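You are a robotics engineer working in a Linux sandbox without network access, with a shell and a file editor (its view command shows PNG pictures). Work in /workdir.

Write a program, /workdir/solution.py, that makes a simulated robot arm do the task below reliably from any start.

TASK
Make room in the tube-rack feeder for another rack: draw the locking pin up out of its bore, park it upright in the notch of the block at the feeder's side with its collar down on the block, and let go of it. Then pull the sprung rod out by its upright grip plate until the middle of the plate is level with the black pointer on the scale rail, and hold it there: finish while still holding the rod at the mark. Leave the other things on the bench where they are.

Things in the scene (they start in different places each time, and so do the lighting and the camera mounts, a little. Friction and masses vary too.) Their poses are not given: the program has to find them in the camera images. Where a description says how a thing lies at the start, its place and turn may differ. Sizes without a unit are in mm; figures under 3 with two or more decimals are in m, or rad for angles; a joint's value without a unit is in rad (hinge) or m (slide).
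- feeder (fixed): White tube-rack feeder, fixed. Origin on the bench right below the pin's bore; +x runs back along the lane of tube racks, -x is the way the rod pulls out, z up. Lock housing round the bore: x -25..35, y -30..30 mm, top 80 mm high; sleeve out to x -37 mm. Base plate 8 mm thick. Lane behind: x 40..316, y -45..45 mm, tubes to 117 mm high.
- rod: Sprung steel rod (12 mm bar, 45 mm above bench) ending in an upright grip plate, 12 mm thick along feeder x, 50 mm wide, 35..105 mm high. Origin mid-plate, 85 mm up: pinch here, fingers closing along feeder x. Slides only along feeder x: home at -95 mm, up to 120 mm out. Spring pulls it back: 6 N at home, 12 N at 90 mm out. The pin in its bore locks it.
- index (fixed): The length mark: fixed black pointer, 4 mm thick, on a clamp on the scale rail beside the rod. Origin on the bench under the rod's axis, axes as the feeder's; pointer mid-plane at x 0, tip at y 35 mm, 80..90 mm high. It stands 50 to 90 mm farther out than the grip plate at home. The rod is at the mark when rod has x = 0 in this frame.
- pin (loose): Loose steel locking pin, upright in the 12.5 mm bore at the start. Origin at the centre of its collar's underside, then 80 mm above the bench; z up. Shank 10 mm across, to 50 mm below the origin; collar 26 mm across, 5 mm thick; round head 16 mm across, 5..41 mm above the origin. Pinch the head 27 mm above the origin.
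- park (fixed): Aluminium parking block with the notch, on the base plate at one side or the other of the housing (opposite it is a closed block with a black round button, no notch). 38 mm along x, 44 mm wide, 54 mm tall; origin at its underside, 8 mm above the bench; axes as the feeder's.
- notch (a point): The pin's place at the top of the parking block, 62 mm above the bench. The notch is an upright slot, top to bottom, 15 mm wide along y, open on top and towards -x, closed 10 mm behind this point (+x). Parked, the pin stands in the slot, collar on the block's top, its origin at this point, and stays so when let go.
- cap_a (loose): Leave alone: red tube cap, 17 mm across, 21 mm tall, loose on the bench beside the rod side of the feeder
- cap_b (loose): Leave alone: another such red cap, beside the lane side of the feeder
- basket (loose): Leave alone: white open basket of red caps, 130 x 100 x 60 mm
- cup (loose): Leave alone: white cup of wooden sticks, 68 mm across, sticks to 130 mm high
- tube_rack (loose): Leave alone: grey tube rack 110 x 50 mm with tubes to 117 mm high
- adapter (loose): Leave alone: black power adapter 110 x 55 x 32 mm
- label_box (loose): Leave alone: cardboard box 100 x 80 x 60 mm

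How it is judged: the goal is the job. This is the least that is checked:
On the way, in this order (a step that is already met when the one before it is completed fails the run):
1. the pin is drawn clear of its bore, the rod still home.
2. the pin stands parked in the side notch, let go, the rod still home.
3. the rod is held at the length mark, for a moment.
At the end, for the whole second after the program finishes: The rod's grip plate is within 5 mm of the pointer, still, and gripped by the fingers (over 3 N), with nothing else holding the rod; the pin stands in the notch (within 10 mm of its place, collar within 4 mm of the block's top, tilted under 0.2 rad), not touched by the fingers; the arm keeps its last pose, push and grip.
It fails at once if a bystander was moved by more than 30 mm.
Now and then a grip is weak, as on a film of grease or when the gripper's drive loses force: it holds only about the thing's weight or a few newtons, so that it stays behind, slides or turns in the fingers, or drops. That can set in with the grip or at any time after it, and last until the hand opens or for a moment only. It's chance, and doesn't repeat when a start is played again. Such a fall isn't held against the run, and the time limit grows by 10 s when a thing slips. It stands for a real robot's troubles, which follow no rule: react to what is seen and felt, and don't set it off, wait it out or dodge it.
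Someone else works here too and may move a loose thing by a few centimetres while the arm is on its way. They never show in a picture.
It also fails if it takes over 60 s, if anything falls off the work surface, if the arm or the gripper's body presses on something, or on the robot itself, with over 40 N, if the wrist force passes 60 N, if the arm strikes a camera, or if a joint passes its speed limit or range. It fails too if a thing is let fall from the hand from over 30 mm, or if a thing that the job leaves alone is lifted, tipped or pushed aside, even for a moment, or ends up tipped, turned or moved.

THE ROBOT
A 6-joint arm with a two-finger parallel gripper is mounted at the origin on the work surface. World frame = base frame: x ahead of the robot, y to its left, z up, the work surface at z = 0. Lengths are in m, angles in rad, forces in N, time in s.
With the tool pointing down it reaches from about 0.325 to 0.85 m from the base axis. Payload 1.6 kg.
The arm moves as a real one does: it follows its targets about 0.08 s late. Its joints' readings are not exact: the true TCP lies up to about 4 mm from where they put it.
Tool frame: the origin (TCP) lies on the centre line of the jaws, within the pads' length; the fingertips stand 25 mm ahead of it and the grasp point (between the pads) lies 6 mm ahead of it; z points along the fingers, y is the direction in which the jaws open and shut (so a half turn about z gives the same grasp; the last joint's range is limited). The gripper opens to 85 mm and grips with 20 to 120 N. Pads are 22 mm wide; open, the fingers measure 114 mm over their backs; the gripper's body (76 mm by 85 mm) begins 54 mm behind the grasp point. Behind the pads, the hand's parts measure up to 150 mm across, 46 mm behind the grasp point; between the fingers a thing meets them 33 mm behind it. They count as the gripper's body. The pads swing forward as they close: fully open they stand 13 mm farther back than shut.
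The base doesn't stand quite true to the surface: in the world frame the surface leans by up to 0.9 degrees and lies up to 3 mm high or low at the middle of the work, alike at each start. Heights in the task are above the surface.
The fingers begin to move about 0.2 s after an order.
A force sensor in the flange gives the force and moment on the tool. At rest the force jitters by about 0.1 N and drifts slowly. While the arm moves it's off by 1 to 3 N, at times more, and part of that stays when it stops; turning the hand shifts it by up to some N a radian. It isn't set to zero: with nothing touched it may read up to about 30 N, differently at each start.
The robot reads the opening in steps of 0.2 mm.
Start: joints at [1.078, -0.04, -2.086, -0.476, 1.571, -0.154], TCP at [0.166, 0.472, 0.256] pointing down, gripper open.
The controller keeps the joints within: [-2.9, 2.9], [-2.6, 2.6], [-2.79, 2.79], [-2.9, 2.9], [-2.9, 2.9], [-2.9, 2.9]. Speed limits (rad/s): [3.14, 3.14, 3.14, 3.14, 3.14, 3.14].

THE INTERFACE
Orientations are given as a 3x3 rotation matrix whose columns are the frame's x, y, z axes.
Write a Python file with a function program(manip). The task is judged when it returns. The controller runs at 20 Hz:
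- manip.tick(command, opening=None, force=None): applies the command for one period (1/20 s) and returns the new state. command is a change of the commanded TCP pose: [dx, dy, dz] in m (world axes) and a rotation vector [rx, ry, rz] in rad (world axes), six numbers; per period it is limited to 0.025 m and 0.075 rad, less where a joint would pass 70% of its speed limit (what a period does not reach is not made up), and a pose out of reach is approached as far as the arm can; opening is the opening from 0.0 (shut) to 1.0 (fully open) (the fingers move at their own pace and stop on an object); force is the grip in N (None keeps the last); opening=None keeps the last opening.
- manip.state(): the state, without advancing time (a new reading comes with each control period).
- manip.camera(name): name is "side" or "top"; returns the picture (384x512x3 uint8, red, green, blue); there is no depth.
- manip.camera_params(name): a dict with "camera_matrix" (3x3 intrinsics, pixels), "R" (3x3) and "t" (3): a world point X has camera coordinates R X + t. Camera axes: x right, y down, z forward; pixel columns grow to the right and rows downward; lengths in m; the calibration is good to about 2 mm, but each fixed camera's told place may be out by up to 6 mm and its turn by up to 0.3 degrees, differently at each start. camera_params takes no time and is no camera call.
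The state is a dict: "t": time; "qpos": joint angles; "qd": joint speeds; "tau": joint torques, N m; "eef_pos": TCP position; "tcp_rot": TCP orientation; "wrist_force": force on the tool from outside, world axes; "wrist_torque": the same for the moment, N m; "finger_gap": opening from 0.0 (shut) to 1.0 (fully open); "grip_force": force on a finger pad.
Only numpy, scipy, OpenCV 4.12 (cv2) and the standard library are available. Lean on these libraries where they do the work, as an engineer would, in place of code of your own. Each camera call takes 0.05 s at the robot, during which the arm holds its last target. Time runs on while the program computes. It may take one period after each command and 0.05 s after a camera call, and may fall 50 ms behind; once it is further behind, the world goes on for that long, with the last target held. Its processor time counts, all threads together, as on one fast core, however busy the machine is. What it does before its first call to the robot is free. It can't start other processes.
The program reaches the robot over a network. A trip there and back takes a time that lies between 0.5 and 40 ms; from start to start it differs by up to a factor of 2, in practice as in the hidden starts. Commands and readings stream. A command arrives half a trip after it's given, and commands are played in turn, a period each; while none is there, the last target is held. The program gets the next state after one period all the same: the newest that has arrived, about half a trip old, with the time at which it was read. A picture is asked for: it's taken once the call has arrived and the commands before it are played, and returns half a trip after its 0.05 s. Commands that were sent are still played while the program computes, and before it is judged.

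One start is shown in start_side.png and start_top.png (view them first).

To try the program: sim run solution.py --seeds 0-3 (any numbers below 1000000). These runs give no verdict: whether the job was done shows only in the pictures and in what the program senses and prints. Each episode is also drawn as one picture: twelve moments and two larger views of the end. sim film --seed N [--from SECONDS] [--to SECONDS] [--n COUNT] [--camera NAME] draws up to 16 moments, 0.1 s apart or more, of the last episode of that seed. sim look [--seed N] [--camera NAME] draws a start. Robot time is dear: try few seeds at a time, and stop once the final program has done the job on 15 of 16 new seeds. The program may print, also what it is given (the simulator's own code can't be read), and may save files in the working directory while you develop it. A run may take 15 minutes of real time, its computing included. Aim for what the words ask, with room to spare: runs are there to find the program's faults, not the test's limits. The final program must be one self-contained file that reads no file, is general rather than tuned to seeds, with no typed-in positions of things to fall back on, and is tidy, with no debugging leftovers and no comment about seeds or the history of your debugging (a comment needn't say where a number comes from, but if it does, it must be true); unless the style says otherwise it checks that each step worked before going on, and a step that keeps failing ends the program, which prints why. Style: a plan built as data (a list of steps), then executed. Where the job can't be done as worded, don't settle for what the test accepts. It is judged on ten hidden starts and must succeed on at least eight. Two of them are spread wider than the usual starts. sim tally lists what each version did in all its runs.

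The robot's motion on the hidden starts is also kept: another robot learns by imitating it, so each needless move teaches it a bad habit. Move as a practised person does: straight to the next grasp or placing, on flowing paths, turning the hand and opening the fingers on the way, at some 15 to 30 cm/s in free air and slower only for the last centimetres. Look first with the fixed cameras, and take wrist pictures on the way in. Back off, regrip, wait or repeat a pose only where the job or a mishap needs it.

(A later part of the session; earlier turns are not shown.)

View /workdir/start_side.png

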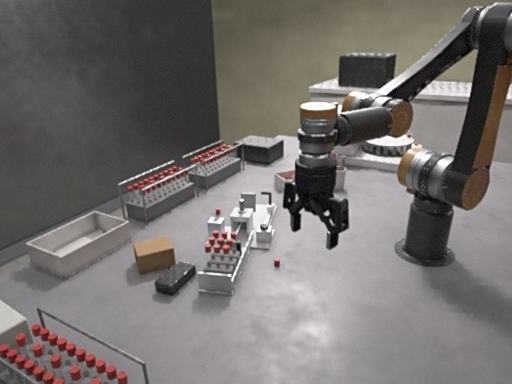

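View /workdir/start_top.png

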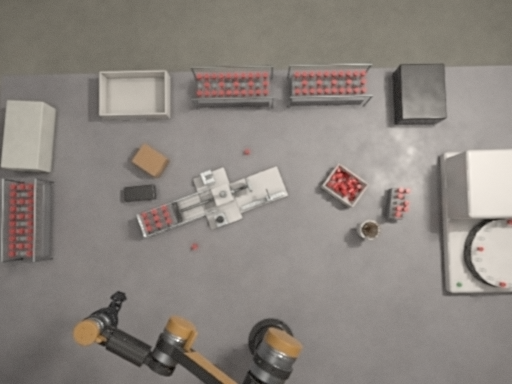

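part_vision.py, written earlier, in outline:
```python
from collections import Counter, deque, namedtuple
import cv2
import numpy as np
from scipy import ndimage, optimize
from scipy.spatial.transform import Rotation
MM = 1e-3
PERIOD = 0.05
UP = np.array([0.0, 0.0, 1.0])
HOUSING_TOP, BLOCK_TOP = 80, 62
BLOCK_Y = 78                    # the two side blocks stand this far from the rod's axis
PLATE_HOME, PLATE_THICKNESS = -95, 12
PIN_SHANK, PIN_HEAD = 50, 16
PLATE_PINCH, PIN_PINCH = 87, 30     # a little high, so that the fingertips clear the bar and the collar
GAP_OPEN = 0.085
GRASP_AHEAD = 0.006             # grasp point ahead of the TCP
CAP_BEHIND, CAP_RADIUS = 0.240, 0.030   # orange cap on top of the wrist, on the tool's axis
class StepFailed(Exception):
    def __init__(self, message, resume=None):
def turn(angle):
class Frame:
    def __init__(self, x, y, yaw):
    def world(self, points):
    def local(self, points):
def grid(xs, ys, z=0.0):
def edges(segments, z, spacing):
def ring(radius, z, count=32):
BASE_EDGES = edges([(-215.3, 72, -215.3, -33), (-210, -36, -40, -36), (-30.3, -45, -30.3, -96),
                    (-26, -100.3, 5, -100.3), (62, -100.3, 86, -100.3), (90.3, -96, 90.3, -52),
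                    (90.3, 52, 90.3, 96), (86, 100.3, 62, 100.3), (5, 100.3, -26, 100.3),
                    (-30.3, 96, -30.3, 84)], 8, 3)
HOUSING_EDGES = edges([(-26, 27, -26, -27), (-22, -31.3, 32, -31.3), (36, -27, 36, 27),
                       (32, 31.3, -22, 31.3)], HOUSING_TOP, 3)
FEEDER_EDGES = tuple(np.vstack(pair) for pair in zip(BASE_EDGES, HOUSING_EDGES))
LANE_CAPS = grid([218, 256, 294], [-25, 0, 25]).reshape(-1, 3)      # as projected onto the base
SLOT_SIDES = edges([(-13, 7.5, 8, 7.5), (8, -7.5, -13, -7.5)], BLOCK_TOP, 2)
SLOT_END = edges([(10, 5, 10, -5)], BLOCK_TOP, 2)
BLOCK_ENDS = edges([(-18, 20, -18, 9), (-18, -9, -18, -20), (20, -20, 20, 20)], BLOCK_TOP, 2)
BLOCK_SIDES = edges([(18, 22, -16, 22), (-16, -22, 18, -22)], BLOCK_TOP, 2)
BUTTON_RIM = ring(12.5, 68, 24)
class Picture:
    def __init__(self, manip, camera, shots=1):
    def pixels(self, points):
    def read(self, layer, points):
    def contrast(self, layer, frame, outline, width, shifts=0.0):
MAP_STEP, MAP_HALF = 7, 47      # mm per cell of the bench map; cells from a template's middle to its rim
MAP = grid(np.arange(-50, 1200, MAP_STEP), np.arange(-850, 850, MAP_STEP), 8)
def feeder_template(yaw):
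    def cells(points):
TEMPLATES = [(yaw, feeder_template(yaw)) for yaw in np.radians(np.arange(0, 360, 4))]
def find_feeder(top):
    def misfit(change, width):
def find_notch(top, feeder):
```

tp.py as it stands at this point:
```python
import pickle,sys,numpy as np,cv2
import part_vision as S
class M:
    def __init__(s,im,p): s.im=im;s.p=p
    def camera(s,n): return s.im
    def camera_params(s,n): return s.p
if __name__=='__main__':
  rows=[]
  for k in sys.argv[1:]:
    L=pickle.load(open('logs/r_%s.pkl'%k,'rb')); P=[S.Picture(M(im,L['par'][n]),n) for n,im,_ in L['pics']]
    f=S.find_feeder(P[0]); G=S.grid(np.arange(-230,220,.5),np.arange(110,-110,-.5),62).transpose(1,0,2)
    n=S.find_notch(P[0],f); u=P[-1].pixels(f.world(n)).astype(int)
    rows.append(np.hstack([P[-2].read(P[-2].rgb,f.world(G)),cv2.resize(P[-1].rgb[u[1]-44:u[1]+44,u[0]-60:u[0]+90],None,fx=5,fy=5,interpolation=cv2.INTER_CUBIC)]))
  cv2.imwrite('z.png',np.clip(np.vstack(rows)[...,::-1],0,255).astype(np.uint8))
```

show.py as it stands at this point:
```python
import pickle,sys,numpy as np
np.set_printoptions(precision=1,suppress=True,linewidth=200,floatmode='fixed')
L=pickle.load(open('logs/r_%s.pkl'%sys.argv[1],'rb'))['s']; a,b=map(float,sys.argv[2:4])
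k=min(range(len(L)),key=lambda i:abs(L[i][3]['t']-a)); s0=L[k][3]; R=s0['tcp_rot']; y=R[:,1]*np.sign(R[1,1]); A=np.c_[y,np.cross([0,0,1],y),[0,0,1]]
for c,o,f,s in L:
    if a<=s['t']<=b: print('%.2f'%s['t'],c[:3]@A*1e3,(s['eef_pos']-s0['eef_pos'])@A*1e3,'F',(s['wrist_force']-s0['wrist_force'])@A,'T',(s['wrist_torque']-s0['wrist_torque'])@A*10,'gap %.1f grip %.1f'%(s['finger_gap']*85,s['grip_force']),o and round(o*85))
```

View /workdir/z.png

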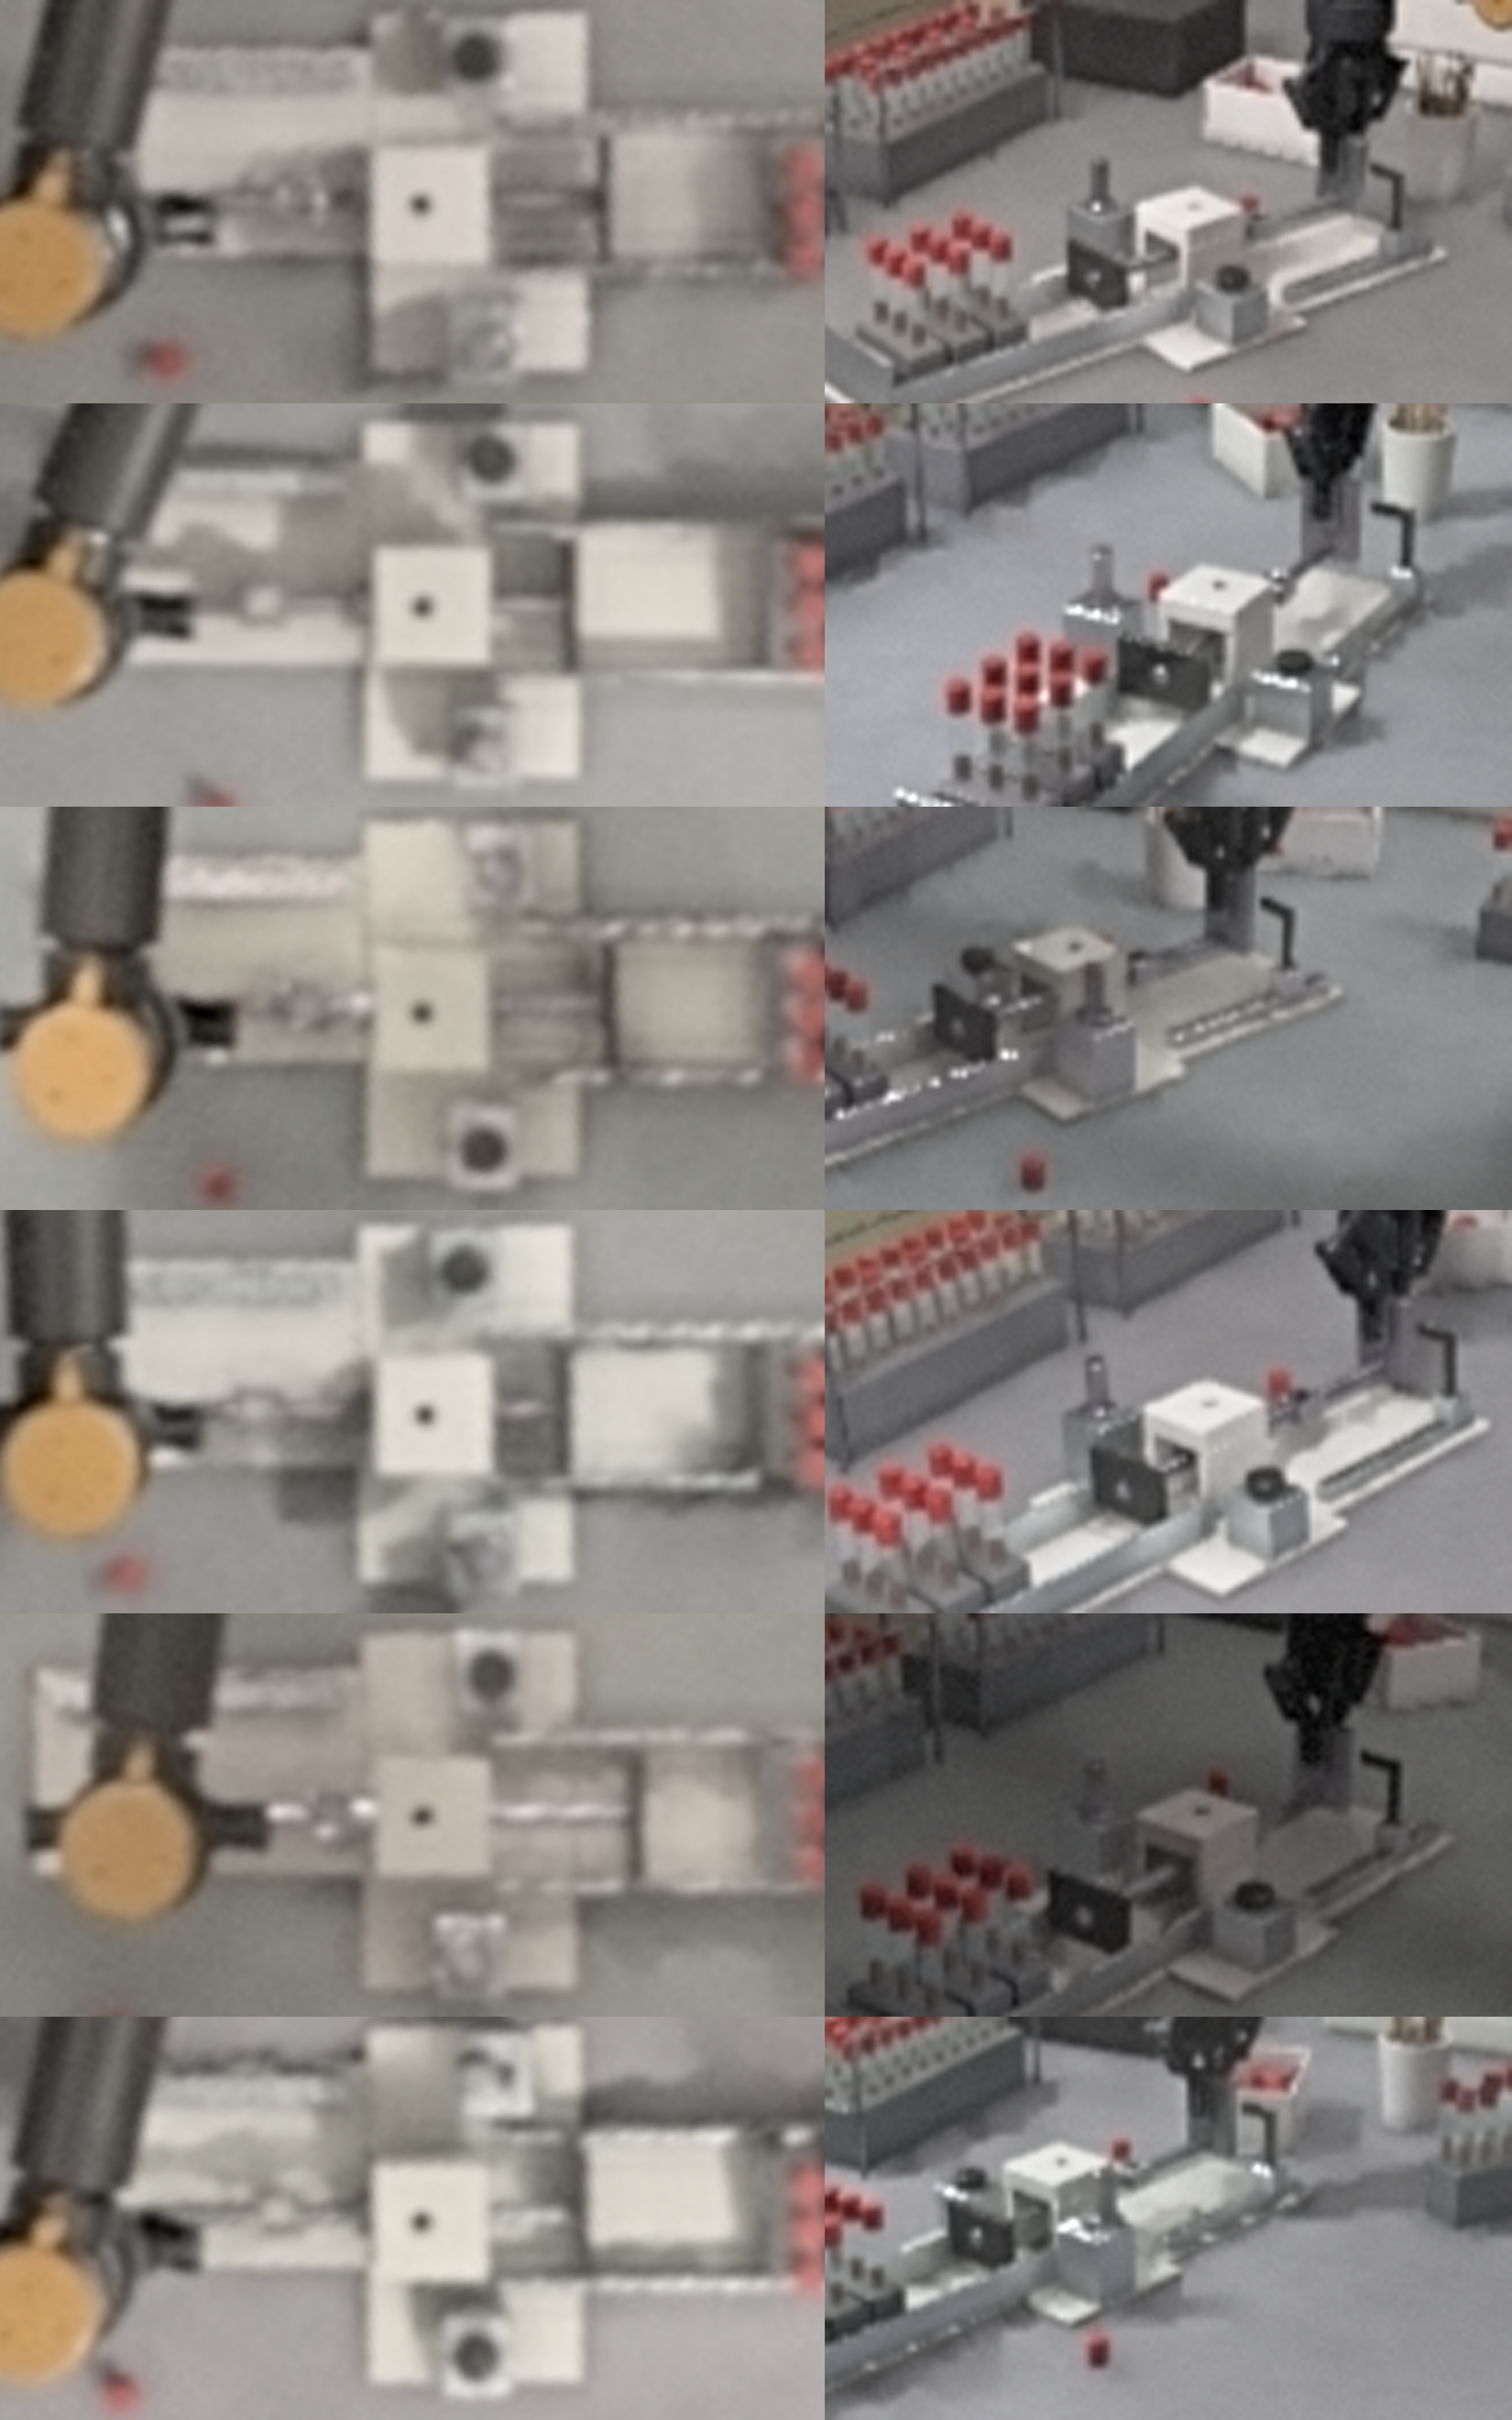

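```bash
cd /workdir; cat > chk.py <<'E'
import pickle,sys,glob,numpy as np,cv2
import part_vision as S
from tp import M
def stands(before,after,f,place):
    eye=-after.params['R'].T@after.params['t']; base=f.world(place)
    right=np.cross(base-eye,S.UP); right/=np.linalg.norm(right)
    G=S.grid(np.arange(-30,31),np.arange(14,36,2))*S.MM
    P=base+G[...,:1]*right+G[...,1:2]*S.UP
    ch=after.read(after.grey,P)-before.read(before.grey,P); ch=ch.mean(1)/before.read(before.grey,P).mean()
    e=[ch[i-7:i+8].std()*0+np.sqrt(np.mean((ch[i-7:i+8]-(ch[i-14]+ch[i+14])/2)**2))-abs(ch[i-14]-ch[i+14])/2 for i in range(15,46)]
    return max(e)
for fn in sorted(glob.glob('logs/r_*.pkl')):
    L=pickle.load(open(fn,'rb')); P=[S.Picture(M(im,L['par'][n]),n) for n,im,_ in L['pics']]
    if len(P)<8: continue
    f=S.find_feeder(P[0]); n=S.find_notch(P[0],f)
    out=[stands(P[3],P[k],f,n) for k in (5,7)]+[stands(P[3],P[k],f,q) for k in (5,7) for q in (n*[1,-1,1],n+[0,40*np.sign(n[1]),0])]
    bore=[float(np.quantile(-P[k].contrast(P[k].grey,f,S.ring(5,80,16),4,S.grid(np.arange(-2,3),np.arange(-2,3)).reshape(-1,1,3)),.2,axis=1).max()) for k in (0,4,6)]
    D=S.grid(np.arange(-12,13,2),np.arange(-10,11,2))+n
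    td=[np.std(P[4].read(P[4].grey,f.world(q))-P[0].read(P[0].grey,f.world(q))) for q in (D,D*[1,-1,1])]
    print(fn,np.round(out,3),np.round(bore,2),np.round(td,3))
E
python3 chk.py; python3 show.py 310327 9.2 12.3
```

```text
logs/r_124568.pkl [ 0.258  0.384 -0.     0.052  0.072  0.09 ] [-0.07  0.61  0.85] [0.2   0.021]
logs/r_278043.pkl [0.203 0.148 0.03  0.237 0.037 0.227] [-0.02  0.67  0.79] [0.281 0.011]
logs/r_310327.pkl [0.235 0.256 0.008 0.022 0.009 0.041] [-0.11  0.55  0.9 ] [0.231 0.022]
logs/r_324189.pkl [0.25  0.239 0.016 0.007 0.144 0.009] [-0.11  0.75  0.75] [0.304 0.016]
logs/r_330146.pkl [0.277 0.301 0.011 0.048 0.003 0.054] [-0.07  0.62  0.63] [0.265 0.044]
logs/r_84989.pkl [ 0.106  0.092  0.011  0.04  -0.016  0.017] [-0.14  0.55  0.69] [0.243 0.042]
9.27 [-1.0  0.0  0.1] [0.0 0.0 0.0] F [0.0 0.0 0.0] T [0.0 0.0 0.0] gap 11.6 grip 41.1 0.0
9.32 [-2.8  0.0  0.0] [-0.0  0.1  0.0] F [ 2.8 -8.0 -7.3] T [-13.9  -4.6  -0.6] gap 11.6 grip 40.1 0.0
9.37 [-4.5 -0.1  0.0] [-0.1  0.1  0.2] F [  9.1 -20.4 -17.3] T [-34.8  -9.2  -0.9] gap 11.6 grip 39.0 0.0
9.42 [-4.8 -0.2 -0.1] [-3.4  0.1  0.1] F [  8.1 -14.0 -12.1] T [-24.0  -7.0  -0.8] gap 11.6 grip 39.8 0.0
9.47 [-4.8 -0.1 -0.1] [-7.6  0.1  0.1] F [  7.9 -10.1  -9.6] T [-17.7  -6.8  -0.8] gap 11.6 grip 40.2 0.0
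9.52 [-4.8 -0.1 -0.0] [-12.1   0.0   0.1] F [ 7.3 -8.3 -7.5] T [-14.3  -6.8  -0.8] gap 11.6 grip 40.4 0.0
9.57 [-4.8 -0.1  0.0] [-16.7   0.1   0.1] F [ 8.0 -7.3 -6.6] T [-12.6  -7.0  -0.8] gap 11.6 grip 40.5 0.0
9.62 [-4.8 -0.0  0.0] [-21.4   0.0   0.0] F [ 8.1 -7.1 -5.7] T [-11.9  -7.6  -1.1] gap 11.6 grip 40.5 0.0
9.67 [-4.8 -0.0  0.0] [-26.1   0.0   0.0] F [ 8.3 -6.7 -5.8] T [-11.0  -7.7  -1.0] gap 11.6 grip 40.5 0.0
9.72 [-4.8 -0.0  0.0] [-30.9   0.0   0.0] F [ 9.6 -6.5 -6.1] T [-10.2  -8.1  -1.2] gap 11.6 grip 40.6 0.0
9.77 [-4.8 -0.0  0.0] [-35.5   0.0   0.0] F [ 8.6 -5.9 -5.0] T [-9.3 -8.5 -1.3] gap 11.6 grip 40.6 0.0
9.82 [-4.8 -0.0  0.0] [-40.3   0.0   0.0] F [ 9.5 -4.3 -5.5] T [-8.5 -9.0 -1.4] gap 11.6 grip 40.7 0.0
9.87 [-4.8 -0.0  0.0] [-44.9   0.0   0.0] F [10.2 -4.3 -4.6] T [-7.7 -9.1 -1.5] gap 11.6 grip 40.8 0.0
9.92 [-4.8 -0.0  0.0] [-49.7   0.1  -0.1] F [10.8 -4.5 -5.0] T [-7.8 -9.5 -1.8] gap 11.6 grip 40.9 0.0
9.97 [-4.8 -0.0  0.0] [-54.4   0.0  -0.0] F [10.4 -3.9 -5.1] T [-7.0 -9.9 -1.7] gap 11.6 grip 41.0 0.0
10.02 [-4.8 -0.0  0.0] [-59.1   0.0   0.0] F [10.8 -4.0 -4.0] T [ -6.8 -10.2  -1.9] gap 11.6 grip 41.2 0.0
10.07 [-4.8 -0.0  0.0] [-63.9   0.0  -0.0] F [11.2 -3.7 -3.7] T [ -6.0 -10.8  -1.9] gap 11.6 grip 41.3 0.0
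10.12 [-4.8  0.0  0.0] [-68.6   0.0   0.0] F [12.1 -3.8 -4.0] T [ -5.7 -11.3  -2.1] gap 11.6 grip 41.5 0.0
10.17 [-4.5 -0.0  0.0] [-73.4   0.0  -0.0] F [11.9 -2.8 -3.5] T [ -5.0 -11.6  -2.1] gap 11.6 grip 41.7 0.0
10.22 [-2.8  0.0  0.0] [-77.9   0.0  -0.0] F [11.6 -3.0 -3.3] T [ -4.0 -11.6  -2.0] gap 11.6 grip 41.8 0.0
10.27 [-1.0  0.0  0.0] [-81.4   0.0  -0.1] F [11.2 -1.9 -3.8] T [ -3.2 -11.5  -1.7] gap 11.6 grip 41.8 0.0
10.32 [0.0 0.0 0.0] [-83.4   0.0  -0.0] F [11.4 -2.2 -3.3] T [ -3.5 -11.5  -1.7] gap 11.6 grip 41.9 0.0
10.37 [-1.1  0.0  0.0] [-84.1   0.0  -0.0] F [12.2 -3.0 -3.9] T [ -4.5 -12.1  -1.9] gap 11.6 grip 41.9 0.0
10.42 [-1.2  0.0  0.0] [-84.8   0.0  -0.0] F [12.8 -3.3 -4.0] T [ -4.7 -12.4  -2.2] gap 11.6 grip 42.0 0.0
10.47 [-1.0  0.0  0.0] [-85.8   0.0  -0.0] F [13.0 -3.0 -3.9] T [ -4.6 -12.5  -2.4] gap 11.6 grip 42.0 0.0
10.52 [-0.8  0.0  0.0] [-86.7   0.0  -0.0] F [13.0 -2.2 -3.9] T [ -4.3 -12.6  -2.4] gap 11.6 grip 42.0 0.0
10.57 [-0.5  0.0  0.0] [-87.6   0.0  -0.0] F [12.6 -2.6 -3.2] T [ -4.3 -12.4  -2.4] gap 11.6 grip 42.0 0.0
10.62 [-0.3  0.0  0.0] [-88.3   0.0  -0.0] F [12.6 -2.9 -3.8] T [ -4.2 -12.4  -2.3] gap 11.6 grip 42.0 0.0
10.67 [0.0 0.0 0.0] [-88.7   0.0  -0.0] F [12.5 -2.7 -4.0] T [ -4.3 -12.4  -2.3] gap 11.6 grip 42.0 0.0
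10.72 [0.0 0.0 0.0] [-88.8   0.0   0.0] F [12.3 -3.0 -3.5] T [ -4.3 -12.3  -2.3] gap 11.6 grip 42.0 0.0
10.77 [0.0 0.0 0.0] [-88.9   0.0  -0.1] F [12.4 -3.0 -3.5] T [ -4.4 -12.4  -2.4] gap 11.6 grip 42.0 0.0
10.82 [0.0 0.0 0.0] [-88.9   0.1  -0.1] F [12.3 -2.7 -3.6] T [ -4.5 -12.4  -2.4] gap 11.6 grip 42.1 0.0
```

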